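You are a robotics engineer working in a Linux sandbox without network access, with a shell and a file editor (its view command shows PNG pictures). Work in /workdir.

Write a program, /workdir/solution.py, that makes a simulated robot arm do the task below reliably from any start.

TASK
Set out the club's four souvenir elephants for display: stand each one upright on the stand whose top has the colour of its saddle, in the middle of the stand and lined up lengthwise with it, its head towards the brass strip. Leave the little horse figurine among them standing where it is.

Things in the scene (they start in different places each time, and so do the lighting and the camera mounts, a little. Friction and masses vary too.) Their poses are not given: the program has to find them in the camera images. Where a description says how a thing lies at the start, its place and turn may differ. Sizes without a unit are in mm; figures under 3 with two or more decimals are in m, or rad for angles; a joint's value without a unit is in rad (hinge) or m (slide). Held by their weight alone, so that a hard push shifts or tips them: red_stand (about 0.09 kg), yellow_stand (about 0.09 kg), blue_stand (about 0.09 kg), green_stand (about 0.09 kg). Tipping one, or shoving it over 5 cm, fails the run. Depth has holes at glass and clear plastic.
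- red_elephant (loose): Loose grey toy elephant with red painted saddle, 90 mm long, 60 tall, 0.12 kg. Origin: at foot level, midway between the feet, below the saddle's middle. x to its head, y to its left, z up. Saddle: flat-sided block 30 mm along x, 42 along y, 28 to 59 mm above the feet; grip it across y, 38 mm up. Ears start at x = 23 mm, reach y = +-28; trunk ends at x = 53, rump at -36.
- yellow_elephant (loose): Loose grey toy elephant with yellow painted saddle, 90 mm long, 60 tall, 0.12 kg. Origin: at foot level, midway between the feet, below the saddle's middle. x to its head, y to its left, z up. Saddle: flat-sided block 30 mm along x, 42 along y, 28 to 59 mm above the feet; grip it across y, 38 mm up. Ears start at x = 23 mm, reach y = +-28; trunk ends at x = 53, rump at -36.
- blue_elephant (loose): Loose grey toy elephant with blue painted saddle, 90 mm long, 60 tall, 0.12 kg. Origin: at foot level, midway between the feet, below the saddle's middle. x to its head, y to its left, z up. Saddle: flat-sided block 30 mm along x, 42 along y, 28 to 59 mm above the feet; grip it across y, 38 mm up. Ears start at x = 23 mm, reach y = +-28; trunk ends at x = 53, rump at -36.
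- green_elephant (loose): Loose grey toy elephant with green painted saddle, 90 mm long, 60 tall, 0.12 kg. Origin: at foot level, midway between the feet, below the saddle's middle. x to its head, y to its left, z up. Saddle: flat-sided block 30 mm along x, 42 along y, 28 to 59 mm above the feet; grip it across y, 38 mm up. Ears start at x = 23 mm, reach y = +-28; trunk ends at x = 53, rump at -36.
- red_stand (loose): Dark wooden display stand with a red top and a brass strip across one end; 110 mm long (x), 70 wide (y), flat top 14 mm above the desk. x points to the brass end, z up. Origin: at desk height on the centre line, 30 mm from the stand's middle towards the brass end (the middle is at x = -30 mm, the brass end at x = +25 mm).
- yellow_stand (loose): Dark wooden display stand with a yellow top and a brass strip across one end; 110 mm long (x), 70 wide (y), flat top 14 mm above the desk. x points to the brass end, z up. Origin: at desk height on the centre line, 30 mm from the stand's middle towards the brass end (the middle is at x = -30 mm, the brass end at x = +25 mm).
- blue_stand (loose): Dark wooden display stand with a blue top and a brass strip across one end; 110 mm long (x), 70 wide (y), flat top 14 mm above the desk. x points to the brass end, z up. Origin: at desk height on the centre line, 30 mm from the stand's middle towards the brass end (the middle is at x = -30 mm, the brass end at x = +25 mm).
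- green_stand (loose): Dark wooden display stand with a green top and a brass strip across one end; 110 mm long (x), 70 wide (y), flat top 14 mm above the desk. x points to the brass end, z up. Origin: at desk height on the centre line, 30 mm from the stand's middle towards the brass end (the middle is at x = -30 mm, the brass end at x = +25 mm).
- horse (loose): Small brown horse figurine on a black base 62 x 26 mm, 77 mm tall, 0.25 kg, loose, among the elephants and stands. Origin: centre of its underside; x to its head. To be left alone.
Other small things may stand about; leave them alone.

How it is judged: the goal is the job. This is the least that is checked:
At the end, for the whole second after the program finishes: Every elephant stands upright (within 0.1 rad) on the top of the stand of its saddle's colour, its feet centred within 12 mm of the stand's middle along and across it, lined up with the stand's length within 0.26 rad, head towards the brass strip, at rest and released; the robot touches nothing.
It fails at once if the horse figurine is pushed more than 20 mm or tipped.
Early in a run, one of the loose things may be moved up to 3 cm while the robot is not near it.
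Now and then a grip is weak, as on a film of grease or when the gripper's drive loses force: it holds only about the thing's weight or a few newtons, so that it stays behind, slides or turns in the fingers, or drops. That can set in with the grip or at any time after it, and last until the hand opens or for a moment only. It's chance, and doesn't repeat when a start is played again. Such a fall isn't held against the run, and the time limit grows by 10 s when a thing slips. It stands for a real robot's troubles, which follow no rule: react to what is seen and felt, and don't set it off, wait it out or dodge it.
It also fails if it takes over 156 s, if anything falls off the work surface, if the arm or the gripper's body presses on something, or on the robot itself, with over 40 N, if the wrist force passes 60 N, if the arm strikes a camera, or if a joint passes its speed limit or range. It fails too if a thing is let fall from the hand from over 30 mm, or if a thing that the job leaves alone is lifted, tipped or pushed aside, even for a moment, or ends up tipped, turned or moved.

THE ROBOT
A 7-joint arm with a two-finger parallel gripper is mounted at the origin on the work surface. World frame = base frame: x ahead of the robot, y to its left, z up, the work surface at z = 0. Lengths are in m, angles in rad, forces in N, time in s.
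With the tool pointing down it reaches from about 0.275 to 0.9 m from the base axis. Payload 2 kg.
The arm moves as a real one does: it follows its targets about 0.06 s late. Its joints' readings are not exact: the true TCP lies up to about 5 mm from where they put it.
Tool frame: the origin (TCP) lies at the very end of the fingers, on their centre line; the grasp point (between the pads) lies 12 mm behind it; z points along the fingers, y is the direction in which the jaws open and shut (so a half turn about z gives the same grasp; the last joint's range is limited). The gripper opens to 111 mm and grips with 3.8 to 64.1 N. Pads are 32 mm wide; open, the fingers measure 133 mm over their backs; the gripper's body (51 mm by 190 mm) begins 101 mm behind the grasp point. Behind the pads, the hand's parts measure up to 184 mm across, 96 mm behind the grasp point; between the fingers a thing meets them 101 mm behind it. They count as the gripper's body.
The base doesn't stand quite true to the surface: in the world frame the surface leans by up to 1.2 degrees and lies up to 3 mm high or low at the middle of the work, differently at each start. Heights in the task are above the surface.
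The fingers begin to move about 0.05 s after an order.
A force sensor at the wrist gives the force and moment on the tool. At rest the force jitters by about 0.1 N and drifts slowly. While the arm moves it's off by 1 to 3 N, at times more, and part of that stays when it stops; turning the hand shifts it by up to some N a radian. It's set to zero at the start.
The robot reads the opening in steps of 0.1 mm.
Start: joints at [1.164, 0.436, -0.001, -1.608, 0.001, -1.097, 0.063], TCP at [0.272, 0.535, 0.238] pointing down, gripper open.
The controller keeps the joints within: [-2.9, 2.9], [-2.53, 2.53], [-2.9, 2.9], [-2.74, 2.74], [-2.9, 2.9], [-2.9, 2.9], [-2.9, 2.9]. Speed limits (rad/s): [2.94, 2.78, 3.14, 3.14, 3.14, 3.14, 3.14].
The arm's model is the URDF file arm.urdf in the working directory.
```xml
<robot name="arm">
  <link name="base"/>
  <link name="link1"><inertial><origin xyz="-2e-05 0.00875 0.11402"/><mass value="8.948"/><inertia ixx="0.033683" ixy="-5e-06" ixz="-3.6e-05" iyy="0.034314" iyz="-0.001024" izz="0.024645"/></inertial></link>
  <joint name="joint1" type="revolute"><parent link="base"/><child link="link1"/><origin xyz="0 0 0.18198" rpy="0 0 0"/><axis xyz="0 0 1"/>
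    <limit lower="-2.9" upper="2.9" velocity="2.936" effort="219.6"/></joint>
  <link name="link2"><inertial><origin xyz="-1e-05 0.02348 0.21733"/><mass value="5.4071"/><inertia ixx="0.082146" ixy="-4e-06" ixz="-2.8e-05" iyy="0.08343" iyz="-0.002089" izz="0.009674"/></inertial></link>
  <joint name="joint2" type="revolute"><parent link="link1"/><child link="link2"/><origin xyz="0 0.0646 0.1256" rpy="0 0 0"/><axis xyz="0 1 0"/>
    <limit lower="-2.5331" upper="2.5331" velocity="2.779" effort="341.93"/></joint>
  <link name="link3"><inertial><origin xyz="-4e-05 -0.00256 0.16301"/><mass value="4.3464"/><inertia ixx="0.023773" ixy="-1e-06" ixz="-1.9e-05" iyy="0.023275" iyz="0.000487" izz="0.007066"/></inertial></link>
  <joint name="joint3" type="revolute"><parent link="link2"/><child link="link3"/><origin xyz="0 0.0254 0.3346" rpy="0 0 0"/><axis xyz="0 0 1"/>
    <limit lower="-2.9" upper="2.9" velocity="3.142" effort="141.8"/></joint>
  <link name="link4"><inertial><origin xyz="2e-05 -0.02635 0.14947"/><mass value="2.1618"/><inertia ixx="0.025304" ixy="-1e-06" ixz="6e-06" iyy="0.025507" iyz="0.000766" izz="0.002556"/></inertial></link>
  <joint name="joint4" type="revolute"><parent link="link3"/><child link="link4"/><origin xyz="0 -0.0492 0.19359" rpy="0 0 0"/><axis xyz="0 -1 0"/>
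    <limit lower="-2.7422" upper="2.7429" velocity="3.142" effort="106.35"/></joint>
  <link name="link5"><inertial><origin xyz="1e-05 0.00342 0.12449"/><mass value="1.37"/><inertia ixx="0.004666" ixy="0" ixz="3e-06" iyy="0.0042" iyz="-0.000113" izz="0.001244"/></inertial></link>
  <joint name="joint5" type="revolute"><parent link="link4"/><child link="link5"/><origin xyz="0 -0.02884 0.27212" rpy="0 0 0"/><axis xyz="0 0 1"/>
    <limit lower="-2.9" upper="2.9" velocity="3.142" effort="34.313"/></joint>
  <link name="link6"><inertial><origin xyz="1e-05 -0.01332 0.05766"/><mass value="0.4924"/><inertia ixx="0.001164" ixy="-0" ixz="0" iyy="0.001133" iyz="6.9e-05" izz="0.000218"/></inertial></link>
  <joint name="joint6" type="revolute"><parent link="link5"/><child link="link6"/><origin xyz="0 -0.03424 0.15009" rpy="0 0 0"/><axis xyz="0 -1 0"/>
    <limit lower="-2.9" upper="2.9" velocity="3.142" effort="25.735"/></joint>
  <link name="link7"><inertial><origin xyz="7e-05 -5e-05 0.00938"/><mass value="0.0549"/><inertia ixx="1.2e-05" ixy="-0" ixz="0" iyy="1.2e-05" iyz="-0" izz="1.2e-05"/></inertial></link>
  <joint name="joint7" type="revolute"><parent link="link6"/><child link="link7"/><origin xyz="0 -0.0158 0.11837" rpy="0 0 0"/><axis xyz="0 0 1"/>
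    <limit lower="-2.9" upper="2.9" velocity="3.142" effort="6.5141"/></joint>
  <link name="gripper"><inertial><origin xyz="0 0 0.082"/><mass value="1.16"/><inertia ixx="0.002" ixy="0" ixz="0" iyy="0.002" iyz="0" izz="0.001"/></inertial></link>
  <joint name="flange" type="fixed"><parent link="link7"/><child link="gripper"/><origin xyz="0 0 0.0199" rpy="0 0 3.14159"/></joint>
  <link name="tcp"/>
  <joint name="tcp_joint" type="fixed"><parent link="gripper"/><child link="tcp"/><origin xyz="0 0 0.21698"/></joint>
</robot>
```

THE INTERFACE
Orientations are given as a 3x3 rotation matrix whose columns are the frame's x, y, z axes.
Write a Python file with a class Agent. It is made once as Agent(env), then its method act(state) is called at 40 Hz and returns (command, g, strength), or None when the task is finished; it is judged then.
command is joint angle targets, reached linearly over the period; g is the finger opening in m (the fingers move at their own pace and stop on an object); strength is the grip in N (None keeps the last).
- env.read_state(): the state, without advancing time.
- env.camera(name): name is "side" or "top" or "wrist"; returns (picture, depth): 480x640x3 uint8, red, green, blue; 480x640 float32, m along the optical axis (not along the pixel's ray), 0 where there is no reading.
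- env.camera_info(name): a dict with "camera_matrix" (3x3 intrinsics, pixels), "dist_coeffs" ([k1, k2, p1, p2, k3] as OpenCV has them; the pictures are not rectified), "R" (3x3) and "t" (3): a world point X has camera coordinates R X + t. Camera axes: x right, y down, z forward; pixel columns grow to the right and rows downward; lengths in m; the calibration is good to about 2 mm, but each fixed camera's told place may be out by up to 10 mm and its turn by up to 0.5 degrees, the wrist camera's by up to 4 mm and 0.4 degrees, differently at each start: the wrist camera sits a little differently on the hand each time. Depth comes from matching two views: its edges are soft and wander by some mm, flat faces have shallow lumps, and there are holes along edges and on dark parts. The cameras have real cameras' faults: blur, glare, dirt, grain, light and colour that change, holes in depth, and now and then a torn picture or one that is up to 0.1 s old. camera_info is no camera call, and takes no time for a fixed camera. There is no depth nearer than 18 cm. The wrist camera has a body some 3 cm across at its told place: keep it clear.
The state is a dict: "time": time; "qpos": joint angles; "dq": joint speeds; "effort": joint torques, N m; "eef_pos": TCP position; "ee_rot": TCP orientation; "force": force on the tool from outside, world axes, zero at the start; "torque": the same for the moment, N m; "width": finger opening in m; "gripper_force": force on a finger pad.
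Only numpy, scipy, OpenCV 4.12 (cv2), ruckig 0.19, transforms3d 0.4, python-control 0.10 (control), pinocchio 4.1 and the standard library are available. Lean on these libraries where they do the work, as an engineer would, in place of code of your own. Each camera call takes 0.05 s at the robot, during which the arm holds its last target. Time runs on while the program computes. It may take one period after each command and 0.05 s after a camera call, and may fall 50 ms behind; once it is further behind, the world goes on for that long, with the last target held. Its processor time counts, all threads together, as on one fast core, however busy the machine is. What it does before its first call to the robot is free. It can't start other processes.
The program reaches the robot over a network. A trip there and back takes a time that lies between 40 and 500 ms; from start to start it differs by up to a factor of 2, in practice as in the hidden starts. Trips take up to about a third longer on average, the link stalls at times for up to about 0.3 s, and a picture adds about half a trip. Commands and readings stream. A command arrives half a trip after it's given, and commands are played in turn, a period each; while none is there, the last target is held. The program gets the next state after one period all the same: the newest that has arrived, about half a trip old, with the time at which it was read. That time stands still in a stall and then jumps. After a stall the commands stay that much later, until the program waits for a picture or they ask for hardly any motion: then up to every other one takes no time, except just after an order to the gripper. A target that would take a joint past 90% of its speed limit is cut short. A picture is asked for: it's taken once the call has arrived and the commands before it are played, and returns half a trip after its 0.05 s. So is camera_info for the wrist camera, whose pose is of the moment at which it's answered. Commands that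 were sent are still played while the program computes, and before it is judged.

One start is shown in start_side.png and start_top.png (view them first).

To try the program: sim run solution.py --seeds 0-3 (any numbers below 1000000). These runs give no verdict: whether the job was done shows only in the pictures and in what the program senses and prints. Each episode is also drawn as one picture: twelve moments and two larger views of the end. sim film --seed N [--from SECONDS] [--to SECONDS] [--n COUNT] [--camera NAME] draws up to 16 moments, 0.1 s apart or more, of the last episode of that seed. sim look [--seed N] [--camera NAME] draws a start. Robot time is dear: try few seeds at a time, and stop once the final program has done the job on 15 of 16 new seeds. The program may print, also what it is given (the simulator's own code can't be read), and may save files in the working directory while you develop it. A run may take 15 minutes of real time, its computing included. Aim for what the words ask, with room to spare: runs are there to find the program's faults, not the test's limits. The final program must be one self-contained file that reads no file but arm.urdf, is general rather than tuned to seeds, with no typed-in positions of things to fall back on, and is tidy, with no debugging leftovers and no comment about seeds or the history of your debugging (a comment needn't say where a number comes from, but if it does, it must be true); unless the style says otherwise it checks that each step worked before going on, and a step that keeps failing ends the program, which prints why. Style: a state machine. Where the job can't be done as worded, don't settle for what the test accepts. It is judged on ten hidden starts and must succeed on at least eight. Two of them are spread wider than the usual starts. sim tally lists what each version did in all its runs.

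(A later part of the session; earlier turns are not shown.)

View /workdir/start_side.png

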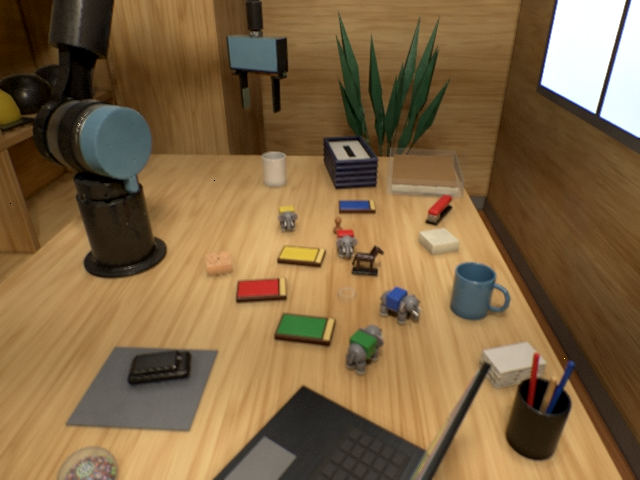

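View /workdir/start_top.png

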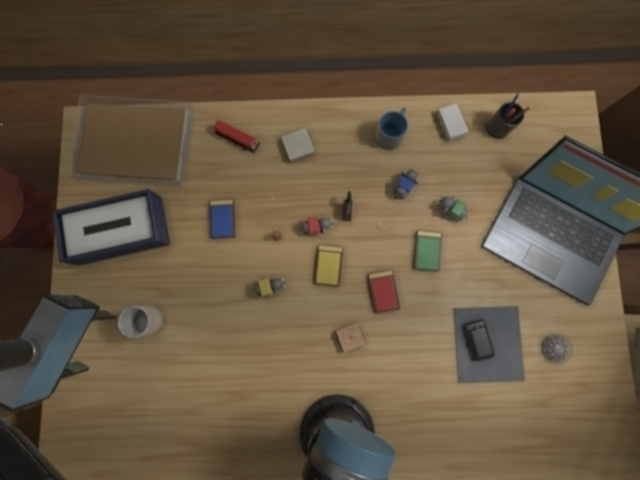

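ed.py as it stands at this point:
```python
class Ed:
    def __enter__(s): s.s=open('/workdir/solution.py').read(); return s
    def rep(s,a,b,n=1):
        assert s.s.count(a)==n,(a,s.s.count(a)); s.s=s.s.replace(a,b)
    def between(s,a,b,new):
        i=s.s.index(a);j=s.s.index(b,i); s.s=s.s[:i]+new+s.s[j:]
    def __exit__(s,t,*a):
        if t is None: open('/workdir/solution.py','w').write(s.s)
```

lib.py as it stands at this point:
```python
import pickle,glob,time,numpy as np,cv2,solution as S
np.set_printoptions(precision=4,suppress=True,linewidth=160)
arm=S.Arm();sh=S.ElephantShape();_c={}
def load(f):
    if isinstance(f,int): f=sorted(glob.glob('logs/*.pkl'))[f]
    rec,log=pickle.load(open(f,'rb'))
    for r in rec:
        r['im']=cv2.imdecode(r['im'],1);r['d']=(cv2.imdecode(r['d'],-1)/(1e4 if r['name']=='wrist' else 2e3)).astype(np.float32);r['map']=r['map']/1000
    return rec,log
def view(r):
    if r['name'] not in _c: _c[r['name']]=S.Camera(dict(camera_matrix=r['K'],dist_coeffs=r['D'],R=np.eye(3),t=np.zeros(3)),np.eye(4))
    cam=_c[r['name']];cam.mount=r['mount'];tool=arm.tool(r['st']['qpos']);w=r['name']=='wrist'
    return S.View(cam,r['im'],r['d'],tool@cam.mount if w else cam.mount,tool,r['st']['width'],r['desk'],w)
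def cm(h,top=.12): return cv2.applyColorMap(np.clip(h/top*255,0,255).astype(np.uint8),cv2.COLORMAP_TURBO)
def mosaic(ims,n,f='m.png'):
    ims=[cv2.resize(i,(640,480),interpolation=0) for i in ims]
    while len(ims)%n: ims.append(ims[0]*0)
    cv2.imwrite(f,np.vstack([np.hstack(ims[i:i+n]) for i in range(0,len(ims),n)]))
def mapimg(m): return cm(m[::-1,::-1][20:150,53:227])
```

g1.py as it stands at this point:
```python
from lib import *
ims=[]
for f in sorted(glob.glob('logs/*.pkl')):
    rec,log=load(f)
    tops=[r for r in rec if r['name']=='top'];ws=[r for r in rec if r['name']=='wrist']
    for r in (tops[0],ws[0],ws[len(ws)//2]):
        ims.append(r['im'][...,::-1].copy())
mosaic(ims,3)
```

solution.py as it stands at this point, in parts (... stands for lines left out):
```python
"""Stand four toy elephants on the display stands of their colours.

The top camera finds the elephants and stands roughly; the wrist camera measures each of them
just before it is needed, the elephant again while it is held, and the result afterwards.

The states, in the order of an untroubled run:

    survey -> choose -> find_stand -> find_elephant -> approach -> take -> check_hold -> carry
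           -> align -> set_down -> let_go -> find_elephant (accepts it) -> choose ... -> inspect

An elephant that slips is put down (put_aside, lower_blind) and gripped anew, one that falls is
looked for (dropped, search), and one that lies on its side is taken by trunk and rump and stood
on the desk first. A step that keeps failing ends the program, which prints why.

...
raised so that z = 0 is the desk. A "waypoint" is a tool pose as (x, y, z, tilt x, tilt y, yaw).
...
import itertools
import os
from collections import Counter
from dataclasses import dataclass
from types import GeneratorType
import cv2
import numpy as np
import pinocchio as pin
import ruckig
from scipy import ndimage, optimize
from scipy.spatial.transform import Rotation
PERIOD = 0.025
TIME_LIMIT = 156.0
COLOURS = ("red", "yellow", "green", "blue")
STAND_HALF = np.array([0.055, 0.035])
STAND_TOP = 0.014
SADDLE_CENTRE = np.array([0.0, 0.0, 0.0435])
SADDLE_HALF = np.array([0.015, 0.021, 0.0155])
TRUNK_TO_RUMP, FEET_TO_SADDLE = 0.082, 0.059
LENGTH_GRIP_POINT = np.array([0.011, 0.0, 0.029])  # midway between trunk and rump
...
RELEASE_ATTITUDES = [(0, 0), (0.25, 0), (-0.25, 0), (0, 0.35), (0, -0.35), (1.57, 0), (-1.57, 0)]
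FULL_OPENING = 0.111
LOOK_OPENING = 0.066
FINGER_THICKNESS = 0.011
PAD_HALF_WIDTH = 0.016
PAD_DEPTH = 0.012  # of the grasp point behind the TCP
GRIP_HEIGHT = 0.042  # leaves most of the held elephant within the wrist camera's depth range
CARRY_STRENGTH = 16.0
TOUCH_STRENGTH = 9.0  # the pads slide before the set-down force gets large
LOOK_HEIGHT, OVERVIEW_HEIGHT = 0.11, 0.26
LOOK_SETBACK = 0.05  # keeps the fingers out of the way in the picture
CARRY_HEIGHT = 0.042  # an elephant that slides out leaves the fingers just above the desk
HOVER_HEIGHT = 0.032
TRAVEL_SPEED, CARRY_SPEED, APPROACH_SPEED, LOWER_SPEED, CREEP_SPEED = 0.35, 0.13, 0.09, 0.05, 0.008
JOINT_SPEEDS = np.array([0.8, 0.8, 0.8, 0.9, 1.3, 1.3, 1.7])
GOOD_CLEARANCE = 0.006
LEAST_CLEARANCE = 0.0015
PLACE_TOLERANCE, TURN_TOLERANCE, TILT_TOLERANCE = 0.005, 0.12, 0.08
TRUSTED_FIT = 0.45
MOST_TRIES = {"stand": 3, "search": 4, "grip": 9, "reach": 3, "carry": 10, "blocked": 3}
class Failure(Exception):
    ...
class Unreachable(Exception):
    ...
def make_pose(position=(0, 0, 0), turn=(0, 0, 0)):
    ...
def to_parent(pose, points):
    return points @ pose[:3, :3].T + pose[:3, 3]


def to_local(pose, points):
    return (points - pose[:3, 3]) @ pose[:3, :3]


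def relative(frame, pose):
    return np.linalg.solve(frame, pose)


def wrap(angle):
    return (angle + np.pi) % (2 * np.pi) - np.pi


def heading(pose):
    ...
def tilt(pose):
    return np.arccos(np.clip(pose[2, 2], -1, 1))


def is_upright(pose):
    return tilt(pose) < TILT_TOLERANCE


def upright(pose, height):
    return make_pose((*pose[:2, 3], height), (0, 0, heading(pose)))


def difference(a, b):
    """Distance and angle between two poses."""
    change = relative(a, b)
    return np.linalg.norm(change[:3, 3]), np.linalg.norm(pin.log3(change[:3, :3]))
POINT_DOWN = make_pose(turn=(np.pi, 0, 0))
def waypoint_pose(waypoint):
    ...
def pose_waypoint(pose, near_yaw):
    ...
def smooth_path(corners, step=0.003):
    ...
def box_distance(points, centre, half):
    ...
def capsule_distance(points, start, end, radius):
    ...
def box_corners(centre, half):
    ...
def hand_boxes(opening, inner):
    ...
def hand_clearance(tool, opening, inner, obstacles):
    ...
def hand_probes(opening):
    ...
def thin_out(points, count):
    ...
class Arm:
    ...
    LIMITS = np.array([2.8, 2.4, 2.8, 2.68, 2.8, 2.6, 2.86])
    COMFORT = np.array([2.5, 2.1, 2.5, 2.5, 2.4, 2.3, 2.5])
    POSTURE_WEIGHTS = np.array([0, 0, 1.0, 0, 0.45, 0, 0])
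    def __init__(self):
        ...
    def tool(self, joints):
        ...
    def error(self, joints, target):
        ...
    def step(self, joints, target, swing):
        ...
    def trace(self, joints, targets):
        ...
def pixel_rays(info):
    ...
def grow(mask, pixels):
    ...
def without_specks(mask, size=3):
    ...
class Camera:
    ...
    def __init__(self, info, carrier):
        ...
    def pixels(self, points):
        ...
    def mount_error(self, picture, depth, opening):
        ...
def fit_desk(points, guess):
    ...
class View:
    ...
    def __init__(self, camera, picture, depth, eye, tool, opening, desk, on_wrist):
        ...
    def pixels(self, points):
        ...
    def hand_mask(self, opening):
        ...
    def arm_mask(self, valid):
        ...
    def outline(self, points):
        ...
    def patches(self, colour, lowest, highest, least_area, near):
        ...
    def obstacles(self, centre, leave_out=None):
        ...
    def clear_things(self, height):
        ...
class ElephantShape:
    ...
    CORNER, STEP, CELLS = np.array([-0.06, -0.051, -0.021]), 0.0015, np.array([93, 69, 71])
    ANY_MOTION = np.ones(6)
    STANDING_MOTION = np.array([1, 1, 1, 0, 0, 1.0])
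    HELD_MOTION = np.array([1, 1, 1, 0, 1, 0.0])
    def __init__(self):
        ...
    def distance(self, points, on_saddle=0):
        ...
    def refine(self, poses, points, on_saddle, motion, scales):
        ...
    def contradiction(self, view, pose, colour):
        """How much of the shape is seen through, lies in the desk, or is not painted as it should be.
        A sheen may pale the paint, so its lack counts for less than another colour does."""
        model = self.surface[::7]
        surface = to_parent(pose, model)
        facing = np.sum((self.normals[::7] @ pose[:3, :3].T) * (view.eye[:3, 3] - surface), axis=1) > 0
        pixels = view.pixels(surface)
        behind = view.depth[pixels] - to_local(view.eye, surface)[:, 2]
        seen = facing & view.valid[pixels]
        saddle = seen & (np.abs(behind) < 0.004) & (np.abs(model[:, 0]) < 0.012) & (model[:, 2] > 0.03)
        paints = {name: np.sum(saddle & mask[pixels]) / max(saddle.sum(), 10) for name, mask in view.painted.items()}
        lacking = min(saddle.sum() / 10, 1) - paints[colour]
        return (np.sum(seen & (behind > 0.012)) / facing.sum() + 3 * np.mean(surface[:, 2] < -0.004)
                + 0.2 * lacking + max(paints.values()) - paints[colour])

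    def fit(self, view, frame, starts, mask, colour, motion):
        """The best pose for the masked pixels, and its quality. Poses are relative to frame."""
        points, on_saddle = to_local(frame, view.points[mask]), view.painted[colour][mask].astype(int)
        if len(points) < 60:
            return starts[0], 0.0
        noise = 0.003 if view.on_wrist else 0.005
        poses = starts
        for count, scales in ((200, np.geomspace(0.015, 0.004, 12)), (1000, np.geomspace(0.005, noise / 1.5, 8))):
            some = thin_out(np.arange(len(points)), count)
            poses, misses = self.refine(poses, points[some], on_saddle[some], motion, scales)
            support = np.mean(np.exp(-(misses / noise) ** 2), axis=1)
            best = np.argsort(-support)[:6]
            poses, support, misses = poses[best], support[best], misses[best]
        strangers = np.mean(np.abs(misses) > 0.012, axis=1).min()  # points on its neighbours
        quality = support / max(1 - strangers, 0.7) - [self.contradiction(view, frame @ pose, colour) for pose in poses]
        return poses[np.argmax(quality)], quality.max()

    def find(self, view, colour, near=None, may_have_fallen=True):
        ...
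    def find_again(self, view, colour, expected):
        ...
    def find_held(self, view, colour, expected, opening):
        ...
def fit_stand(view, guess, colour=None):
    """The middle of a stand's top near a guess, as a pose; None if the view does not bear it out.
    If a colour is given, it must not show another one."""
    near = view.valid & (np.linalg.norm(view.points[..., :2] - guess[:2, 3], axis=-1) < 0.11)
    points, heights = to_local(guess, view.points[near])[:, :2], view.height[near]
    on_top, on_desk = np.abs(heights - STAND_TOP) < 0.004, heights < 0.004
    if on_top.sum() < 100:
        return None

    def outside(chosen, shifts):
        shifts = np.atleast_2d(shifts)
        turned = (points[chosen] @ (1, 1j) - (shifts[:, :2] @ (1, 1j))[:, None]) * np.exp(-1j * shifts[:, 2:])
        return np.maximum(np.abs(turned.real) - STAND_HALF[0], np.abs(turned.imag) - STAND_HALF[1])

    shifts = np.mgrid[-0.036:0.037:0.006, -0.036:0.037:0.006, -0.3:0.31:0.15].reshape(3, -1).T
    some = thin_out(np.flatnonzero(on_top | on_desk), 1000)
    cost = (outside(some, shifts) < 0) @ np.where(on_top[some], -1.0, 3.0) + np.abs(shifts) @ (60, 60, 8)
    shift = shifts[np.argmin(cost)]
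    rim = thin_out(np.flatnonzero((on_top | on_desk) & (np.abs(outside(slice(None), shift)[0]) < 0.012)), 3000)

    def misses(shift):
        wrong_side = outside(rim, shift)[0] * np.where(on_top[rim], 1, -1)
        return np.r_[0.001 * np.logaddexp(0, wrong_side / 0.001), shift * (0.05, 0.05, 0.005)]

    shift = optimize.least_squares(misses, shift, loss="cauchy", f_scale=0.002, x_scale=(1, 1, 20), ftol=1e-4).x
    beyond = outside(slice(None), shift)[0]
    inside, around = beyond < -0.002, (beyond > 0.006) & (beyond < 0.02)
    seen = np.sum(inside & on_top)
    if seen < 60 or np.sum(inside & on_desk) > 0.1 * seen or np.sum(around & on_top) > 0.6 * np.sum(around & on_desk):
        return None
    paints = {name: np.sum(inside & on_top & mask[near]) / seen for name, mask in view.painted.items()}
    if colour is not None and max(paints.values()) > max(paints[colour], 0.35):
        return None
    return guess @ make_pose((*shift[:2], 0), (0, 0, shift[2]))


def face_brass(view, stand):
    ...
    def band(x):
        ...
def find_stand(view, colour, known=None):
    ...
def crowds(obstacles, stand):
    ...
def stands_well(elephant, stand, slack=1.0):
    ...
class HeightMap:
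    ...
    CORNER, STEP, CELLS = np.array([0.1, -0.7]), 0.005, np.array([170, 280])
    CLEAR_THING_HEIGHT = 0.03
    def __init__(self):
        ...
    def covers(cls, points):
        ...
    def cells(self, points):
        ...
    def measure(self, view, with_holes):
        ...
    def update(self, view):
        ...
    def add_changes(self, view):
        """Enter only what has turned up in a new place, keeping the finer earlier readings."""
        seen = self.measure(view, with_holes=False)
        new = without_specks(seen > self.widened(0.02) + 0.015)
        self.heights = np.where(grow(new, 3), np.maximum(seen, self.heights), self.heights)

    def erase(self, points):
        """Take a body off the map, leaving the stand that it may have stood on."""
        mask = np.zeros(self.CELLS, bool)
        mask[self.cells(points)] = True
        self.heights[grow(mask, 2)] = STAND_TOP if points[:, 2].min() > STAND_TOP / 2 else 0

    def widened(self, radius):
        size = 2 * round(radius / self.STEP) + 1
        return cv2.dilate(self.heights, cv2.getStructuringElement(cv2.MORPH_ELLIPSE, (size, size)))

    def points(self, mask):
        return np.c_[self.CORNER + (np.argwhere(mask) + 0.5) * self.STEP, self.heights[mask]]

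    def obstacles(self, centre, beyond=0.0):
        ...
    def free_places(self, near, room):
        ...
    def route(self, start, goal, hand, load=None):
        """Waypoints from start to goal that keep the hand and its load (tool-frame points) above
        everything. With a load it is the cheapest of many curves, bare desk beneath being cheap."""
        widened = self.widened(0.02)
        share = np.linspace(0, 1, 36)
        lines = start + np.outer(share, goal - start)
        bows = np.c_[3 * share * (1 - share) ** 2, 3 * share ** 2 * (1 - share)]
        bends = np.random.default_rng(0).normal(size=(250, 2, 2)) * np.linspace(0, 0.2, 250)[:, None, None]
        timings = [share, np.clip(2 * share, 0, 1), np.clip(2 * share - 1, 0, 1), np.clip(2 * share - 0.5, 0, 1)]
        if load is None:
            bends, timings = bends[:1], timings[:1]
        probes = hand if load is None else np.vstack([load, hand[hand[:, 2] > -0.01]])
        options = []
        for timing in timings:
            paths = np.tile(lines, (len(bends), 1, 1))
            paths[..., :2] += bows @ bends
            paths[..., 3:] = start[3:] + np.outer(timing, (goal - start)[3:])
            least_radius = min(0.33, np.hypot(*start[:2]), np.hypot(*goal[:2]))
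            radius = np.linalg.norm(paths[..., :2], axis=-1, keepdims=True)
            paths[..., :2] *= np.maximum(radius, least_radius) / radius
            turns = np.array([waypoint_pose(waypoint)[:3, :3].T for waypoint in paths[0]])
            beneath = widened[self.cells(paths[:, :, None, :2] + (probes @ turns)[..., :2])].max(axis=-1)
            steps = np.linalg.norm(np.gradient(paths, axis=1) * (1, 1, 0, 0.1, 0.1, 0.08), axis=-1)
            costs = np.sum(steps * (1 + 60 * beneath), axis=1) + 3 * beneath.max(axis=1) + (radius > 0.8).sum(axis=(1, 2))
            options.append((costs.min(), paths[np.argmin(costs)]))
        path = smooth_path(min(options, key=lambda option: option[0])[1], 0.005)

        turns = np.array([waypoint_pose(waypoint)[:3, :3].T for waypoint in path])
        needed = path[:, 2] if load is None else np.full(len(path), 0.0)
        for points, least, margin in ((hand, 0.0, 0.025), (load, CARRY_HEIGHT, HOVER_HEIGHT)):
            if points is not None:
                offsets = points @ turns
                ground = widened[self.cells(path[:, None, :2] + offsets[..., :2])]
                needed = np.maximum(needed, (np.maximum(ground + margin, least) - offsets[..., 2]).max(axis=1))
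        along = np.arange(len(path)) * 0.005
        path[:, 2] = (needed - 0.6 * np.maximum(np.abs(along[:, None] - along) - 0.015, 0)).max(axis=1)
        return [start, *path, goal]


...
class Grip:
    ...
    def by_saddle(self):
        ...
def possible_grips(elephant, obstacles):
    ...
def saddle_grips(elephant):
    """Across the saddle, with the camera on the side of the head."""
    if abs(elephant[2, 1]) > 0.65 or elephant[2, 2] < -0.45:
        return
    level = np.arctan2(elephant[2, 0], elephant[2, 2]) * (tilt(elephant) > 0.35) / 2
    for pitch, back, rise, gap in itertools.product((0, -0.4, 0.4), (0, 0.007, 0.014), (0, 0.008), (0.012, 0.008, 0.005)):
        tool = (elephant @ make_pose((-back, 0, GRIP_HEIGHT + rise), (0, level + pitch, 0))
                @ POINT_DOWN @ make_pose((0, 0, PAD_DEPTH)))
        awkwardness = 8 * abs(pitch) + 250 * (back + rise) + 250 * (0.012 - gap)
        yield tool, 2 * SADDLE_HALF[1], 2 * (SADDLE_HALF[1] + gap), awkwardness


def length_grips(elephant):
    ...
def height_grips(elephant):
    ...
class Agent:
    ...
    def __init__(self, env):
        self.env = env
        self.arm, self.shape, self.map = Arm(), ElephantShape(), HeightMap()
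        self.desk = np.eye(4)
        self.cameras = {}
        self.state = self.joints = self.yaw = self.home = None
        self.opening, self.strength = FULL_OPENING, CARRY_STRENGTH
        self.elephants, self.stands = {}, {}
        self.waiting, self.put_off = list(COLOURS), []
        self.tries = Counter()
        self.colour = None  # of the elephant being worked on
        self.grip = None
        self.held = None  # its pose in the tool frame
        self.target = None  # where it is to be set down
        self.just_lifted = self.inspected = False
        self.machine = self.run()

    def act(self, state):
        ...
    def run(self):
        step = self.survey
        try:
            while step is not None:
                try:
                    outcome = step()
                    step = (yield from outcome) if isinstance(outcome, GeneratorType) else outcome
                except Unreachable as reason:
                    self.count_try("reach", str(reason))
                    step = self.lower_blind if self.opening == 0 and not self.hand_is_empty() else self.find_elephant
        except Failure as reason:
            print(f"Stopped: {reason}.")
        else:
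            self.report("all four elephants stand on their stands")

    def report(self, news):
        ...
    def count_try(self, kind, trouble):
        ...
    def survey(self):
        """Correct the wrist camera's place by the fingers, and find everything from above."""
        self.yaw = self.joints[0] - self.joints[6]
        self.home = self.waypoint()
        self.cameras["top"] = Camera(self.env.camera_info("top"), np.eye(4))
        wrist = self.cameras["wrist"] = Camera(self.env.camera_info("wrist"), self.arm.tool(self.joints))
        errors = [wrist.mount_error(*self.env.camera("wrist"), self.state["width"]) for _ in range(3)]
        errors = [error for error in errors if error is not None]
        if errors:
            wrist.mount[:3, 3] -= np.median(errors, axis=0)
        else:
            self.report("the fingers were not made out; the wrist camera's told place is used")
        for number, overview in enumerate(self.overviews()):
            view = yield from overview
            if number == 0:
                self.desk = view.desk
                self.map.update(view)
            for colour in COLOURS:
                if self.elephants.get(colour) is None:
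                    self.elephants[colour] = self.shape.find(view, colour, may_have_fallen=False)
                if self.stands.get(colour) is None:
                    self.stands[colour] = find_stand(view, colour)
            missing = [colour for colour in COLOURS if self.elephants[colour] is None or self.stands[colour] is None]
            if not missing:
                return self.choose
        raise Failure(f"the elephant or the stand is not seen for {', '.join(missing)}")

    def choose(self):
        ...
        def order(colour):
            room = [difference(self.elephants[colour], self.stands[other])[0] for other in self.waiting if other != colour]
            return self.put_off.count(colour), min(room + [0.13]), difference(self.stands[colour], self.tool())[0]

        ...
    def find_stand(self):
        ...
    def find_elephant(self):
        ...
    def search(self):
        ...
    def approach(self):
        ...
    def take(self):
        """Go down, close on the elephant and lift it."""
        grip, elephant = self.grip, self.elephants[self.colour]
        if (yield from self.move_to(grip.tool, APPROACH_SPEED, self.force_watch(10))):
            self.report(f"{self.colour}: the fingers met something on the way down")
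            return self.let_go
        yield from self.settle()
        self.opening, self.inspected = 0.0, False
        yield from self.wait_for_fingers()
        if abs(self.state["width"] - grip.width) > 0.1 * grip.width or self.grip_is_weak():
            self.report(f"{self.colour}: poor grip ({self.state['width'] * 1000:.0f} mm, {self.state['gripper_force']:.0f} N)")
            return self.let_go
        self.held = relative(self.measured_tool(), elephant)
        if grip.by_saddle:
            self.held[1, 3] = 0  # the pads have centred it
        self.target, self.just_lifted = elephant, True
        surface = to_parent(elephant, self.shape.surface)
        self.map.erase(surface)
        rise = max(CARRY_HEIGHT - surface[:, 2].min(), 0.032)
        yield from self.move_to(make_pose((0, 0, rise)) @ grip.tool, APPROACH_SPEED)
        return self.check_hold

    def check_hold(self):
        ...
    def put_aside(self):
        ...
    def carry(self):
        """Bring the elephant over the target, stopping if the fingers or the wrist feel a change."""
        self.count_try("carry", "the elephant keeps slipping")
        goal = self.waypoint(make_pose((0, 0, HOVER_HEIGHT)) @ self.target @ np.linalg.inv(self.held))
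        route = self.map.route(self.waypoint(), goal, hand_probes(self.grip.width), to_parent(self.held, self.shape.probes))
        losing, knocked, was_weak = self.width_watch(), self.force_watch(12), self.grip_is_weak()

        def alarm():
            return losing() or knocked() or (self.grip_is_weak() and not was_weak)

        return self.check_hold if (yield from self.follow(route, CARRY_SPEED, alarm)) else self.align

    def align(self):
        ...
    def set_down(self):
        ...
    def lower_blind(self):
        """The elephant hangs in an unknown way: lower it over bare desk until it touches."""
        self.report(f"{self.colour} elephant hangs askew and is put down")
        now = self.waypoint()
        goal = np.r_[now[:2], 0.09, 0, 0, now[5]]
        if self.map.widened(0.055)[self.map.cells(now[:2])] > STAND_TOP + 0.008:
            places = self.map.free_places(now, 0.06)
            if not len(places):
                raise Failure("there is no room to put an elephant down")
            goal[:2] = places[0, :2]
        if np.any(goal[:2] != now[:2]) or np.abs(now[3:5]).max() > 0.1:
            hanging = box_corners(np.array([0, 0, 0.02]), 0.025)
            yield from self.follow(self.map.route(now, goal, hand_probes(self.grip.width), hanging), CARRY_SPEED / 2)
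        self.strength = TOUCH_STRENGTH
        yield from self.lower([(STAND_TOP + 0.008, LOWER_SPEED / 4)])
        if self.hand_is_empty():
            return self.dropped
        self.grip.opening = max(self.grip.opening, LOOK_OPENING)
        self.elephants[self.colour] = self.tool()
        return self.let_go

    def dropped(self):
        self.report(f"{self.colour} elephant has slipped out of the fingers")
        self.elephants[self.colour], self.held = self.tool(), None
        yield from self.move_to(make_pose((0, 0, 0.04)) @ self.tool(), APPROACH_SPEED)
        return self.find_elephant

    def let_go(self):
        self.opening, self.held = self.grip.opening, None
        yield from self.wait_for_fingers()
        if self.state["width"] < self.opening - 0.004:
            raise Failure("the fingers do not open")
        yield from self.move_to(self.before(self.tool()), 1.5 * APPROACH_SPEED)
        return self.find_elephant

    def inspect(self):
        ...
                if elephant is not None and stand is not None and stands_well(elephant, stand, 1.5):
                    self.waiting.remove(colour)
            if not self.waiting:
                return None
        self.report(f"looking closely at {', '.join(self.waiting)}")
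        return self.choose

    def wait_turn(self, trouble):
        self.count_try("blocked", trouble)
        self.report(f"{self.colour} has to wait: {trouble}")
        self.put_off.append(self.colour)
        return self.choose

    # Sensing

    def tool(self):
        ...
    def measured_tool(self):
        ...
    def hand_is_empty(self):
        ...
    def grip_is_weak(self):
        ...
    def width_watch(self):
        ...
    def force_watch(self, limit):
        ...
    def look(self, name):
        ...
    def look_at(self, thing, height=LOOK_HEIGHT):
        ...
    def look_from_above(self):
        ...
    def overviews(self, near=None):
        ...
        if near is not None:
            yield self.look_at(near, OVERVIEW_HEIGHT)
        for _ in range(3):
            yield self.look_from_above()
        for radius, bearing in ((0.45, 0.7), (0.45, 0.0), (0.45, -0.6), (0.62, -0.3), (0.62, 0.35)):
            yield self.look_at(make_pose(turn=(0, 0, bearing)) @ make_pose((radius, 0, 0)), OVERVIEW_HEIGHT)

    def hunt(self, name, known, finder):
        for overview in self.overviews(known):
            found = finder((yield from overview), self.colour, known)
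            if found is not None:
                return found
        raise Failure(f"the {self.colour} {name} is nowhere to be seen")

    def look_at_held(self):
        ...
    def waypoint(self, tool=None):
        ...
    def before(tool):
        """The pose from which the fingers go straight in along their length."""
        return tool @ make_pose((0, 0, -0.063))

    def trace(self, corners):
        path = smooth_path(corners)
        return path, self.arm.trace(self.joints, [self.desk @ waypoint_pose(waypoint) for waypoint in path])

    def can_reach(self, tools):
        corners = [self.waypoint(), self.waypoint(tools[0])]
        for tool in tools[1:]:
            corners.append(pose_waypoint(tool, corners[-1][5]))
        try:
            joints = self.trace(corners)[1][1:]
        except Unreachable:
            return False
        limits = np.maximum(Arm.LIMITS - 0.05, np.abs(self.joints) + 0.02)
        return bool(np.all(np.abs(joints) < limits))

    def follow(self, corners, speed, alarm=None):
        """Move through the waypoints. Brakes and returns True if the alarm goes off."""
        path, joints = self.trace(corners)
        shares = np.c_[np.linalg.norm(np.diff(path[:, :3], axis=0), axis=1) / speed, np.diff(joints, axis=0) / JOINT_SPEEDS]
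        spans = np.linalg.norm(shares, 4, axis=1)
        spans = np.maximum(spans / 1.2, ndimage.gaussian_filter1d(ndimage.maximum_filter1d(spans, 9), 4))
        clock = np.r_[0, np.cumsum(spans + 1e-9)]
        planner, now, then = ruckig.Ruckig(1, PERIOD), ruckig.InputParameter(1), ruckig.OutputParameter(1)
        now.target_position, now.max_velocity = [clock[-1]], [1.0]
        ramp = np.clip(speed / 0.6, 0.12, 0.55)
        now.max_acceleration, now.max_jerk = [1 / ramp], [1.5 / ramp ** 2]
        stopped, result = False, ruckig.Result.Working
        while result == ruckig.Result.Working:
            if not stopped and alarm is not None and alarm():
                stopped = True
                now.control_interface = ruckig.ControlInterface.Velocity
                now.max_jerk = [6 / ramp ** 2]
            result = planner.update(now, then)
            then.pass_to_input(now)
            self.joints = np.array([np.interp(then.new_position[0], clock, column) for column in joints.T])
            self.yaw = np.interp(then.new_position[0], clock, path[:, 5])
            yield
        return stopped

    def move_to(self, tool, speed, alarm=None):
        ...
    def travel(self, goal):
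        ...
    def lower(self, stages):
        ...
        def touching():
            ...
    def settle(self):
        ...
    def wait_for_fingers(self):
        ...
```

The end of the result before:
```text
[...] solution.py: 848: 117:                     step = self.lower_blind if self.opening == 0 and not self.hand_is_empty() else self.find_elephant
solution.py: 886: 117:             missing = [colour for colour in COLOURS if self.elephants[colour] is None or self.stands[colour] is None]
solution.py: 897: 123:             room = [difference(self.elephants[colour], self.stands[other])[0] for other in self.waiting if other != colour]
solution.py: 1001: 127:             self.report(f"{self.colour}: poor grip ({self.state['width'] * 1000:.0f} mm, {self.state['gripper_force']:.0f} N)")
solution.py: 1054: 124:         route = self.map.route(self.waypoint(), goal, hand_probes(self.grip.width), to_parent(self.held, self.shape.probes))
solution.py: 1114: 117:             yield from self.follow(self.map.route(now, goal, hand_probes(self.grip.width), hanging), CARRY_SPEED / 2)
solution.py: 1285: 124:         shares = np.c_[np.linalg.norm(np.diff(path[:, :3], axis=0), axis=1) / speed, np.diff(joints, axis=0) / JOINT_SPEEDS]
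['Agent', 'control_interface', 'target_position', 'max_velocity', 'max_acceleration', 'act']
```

```bash
cd /workdir && cp solution.py sol_before.py && python - <<'E'
from ed import Ed
with Ed() as e:
    e.rep('''        new = without_specks(seen > self.widened(0.02) + 0.015)
        self.heights = np.where(grow(new, 3), np.maximum(seen, self.heights), self.heights)
''','''        new = without_specks(seen > self.widened(0.01) + 0.02, 2)
        self.heights = np.where(grow(new, 3), np.maximum(seen, self.heights), self.heights)
''')
    e.rep('''        paints = {name: np.sum(saddle & mask[pixels]) / max(saddle.sum(), 10) for name, mask in view.painted.items()}
        lacking = min(saddle.sum() / 10, 1) - paints[colour]
''','''        count = max(saddle.sum(), 10)
        paints = {name: np.sum(saddle & mask[pixels]) / count for name, mask in view.painted.items()}
        lacking = saddle.sum() / count - paints[colour]
''')
    e.rep('''        quality = support / max(1 - strangers, 0.7) - [self.contradiction(view, frame @ pose, colour) for pose in poses]
''','''        doubts = [self.contradiction(view, frame @ pose, colour) for pose in poses]
        quality = support / max(1 - strangers, 0.7) - doubts
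''')
    e.rep('''    if seen < 60 or np.sum(inside & on_desk) > 0.1 * seen or np.sum(around & on_top) > 0.6 * np.sum(around & on_desk):
''','''    too_small = seen < 60 or np.sum(inside & on_desk) > 0.1 * seen
    too_large = np.sum(around & on_top) > 0.6 * np.sum(around & on_desk)
    if too_small or too_large:
''')
    e.rep('''            costs = np.sum(steps * (1 + 60 * beneath), axis=1) + 3 * beneath.max(axis=1) + (radius > 0.8).sum(axis=(1, 2))
''','''            too_far = (radius > 0.8).sum(axis=(1, 2))
            costs = np.sum(steps * (1 + 60 * beneath), axis=1) + 3 * beneath.max(axis=1) + too_far
''')
    e.rep('''    for pitch, back, rise, gap in itertools.product((0, -0.4, 0.4), (0, 0.007, 0.014), (0, 0.008), (0.012, 0.008, 0.005)):
''','''    for pitch, back, rise, gap in itertools.product((0, -0.4, 0.4), (0, 0.007, 0.014), (0, 0.008),
                                                    (0.012, 0.008, 0.005)):
''')
    e.rep('''                    step = self.lower_blind if self.opening == 0 and not self.hand_is_empty() else self.find_elephant
''','''                    holding = self.opening == 0 and not self.hand_is_empty()
                    step = self.lower_blind if holding else self.find_elephant
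''')
    e.rep('''            missing = [colour for colour in COLOURS if self.elephants[colour] is None or self.stands[colour] is None]
''','''            missing = [colour for colour in COLOURS
                       if self.elephants[colour] is None or self.stands[colour] is None]
''')
    e.rep('''            room = [difference(self.elephants[colour], self.stands[other])[0] for other in self.waiting if other != colour]
''','''            room = [difference(self.elephants[colour], self.stands[other])[0]
                    for other in self.waiting if other != colour]
''')
    e.rep('''            self.report(f"{self.colour}: poor grip ({self.state['width'] * 1000:.0f} mm, {self.state['gripper_force']:.0f} N)")
''','''            self.report(f"{self.colour}: poor grip ({self.state['width'] * 1000:.0f} mm, "
                        f"{self.state['gripper_force']:.0f} N)")
''')
    e.rep('''        route = self.map.route(self.waypoint(), goal, hand_probes(self.grip.width), to_parent(self.held, self.shape.probes))
''','''        load = to_parent(self.held, self.shape.probes)
        route = self.map.route(self.waypoint(), goal, hand_probes(self.grip.width), load)
''')
    e.rep('''            yield from self.follow(self.map.route(now, goal, hand_probes(self.grip.width), hanging), CARRY_SPEED / 2)
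''','''            route = self.map.route(now, goal, hand_probes(self.grip.width), hanging)
            yield from self.follow(route, CARRY_SPEED / 2)
''')
    e.rep('''        shares = np.c_[np.linalg.norm(np.diff(path[:, :3], axis=0), axis=1) / speed, np.diff(joints, axis=0) / JOINT_SPEEDS]
        spans = np.linalg.norm(shares, 4, axis=1)
''','''        lengths = np.linalg.norm(np.diff(path[:, :3], axis=0), axis=1)
        spans = np.linalg.norm(np.c_[lengths / speed, np.diff(joints, axis=0) / JOINT_SPEEDS], 4, axis=1)
''')
    e.rep('''        planner, now, then = ruckig''','''        # Ruckig runs this clock, which holds the least time to each point, smoothly up and down.
        planner, now, then = ruckig''')
    e.rep('''def relative(frame, pose):
''','''def relative(frame, pose):
    """The pose as seen from the frame."""
''')
    e.rep('''def upright(pose, height):
''','''def upright(pose, height):
    """The level pose with the same place and heading, at the given height."""
''')
    e.rep('''    def widened(self, radius):
''','''    def widened(self, radius):
        """The greatest height within a radius of each cell."""
''')
    e.rep('''    def wait_turn(self, trouble):
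''','''    def wait_turn(self, trouble):
        """Let the other elephants go first, which may make room."""
''')
    e.rep('''    def hunt(self, name, known, finder):
''','''    def hunt(self, name, known, finder):
        """The pose of a lost thing, from the first overview that shows it."""
''')
    e.rep('''    def can_reach(self, tools):
''','''    def can_reach(self, tools):
        """Whether the arm can pass through these tool poses with room to spare at its joints."""
''')
    e.rep('''    def let_go(self):
''','''    def let_go(self):
        """Open the fingers and draw them back."""
''')
    e.rep('''        self.tries = Counter()
''','''        self.tries = Counter()  # by kind and colour
''')
E
cat > g5.py <<'E'
from lib import *
import sol_before as B
ims=[]
for f in sorted(glob.glob('logs/*.pkl')):
    rec,log=load(f)
    r=[r for r in rec if r['name']=='top' and r['now']=='check_hold'][2]
    v=view(r);ims.append(mapimg(r['map']))
    for M in (B,S):
        m=M.HeightMap();m.heights=r['map'].astype(np.float32);m.add_changes(v);ims.append(mapimg(m.heights))
mosaic(ims,3)
E
python g5.py
```

View /workdir/m.png

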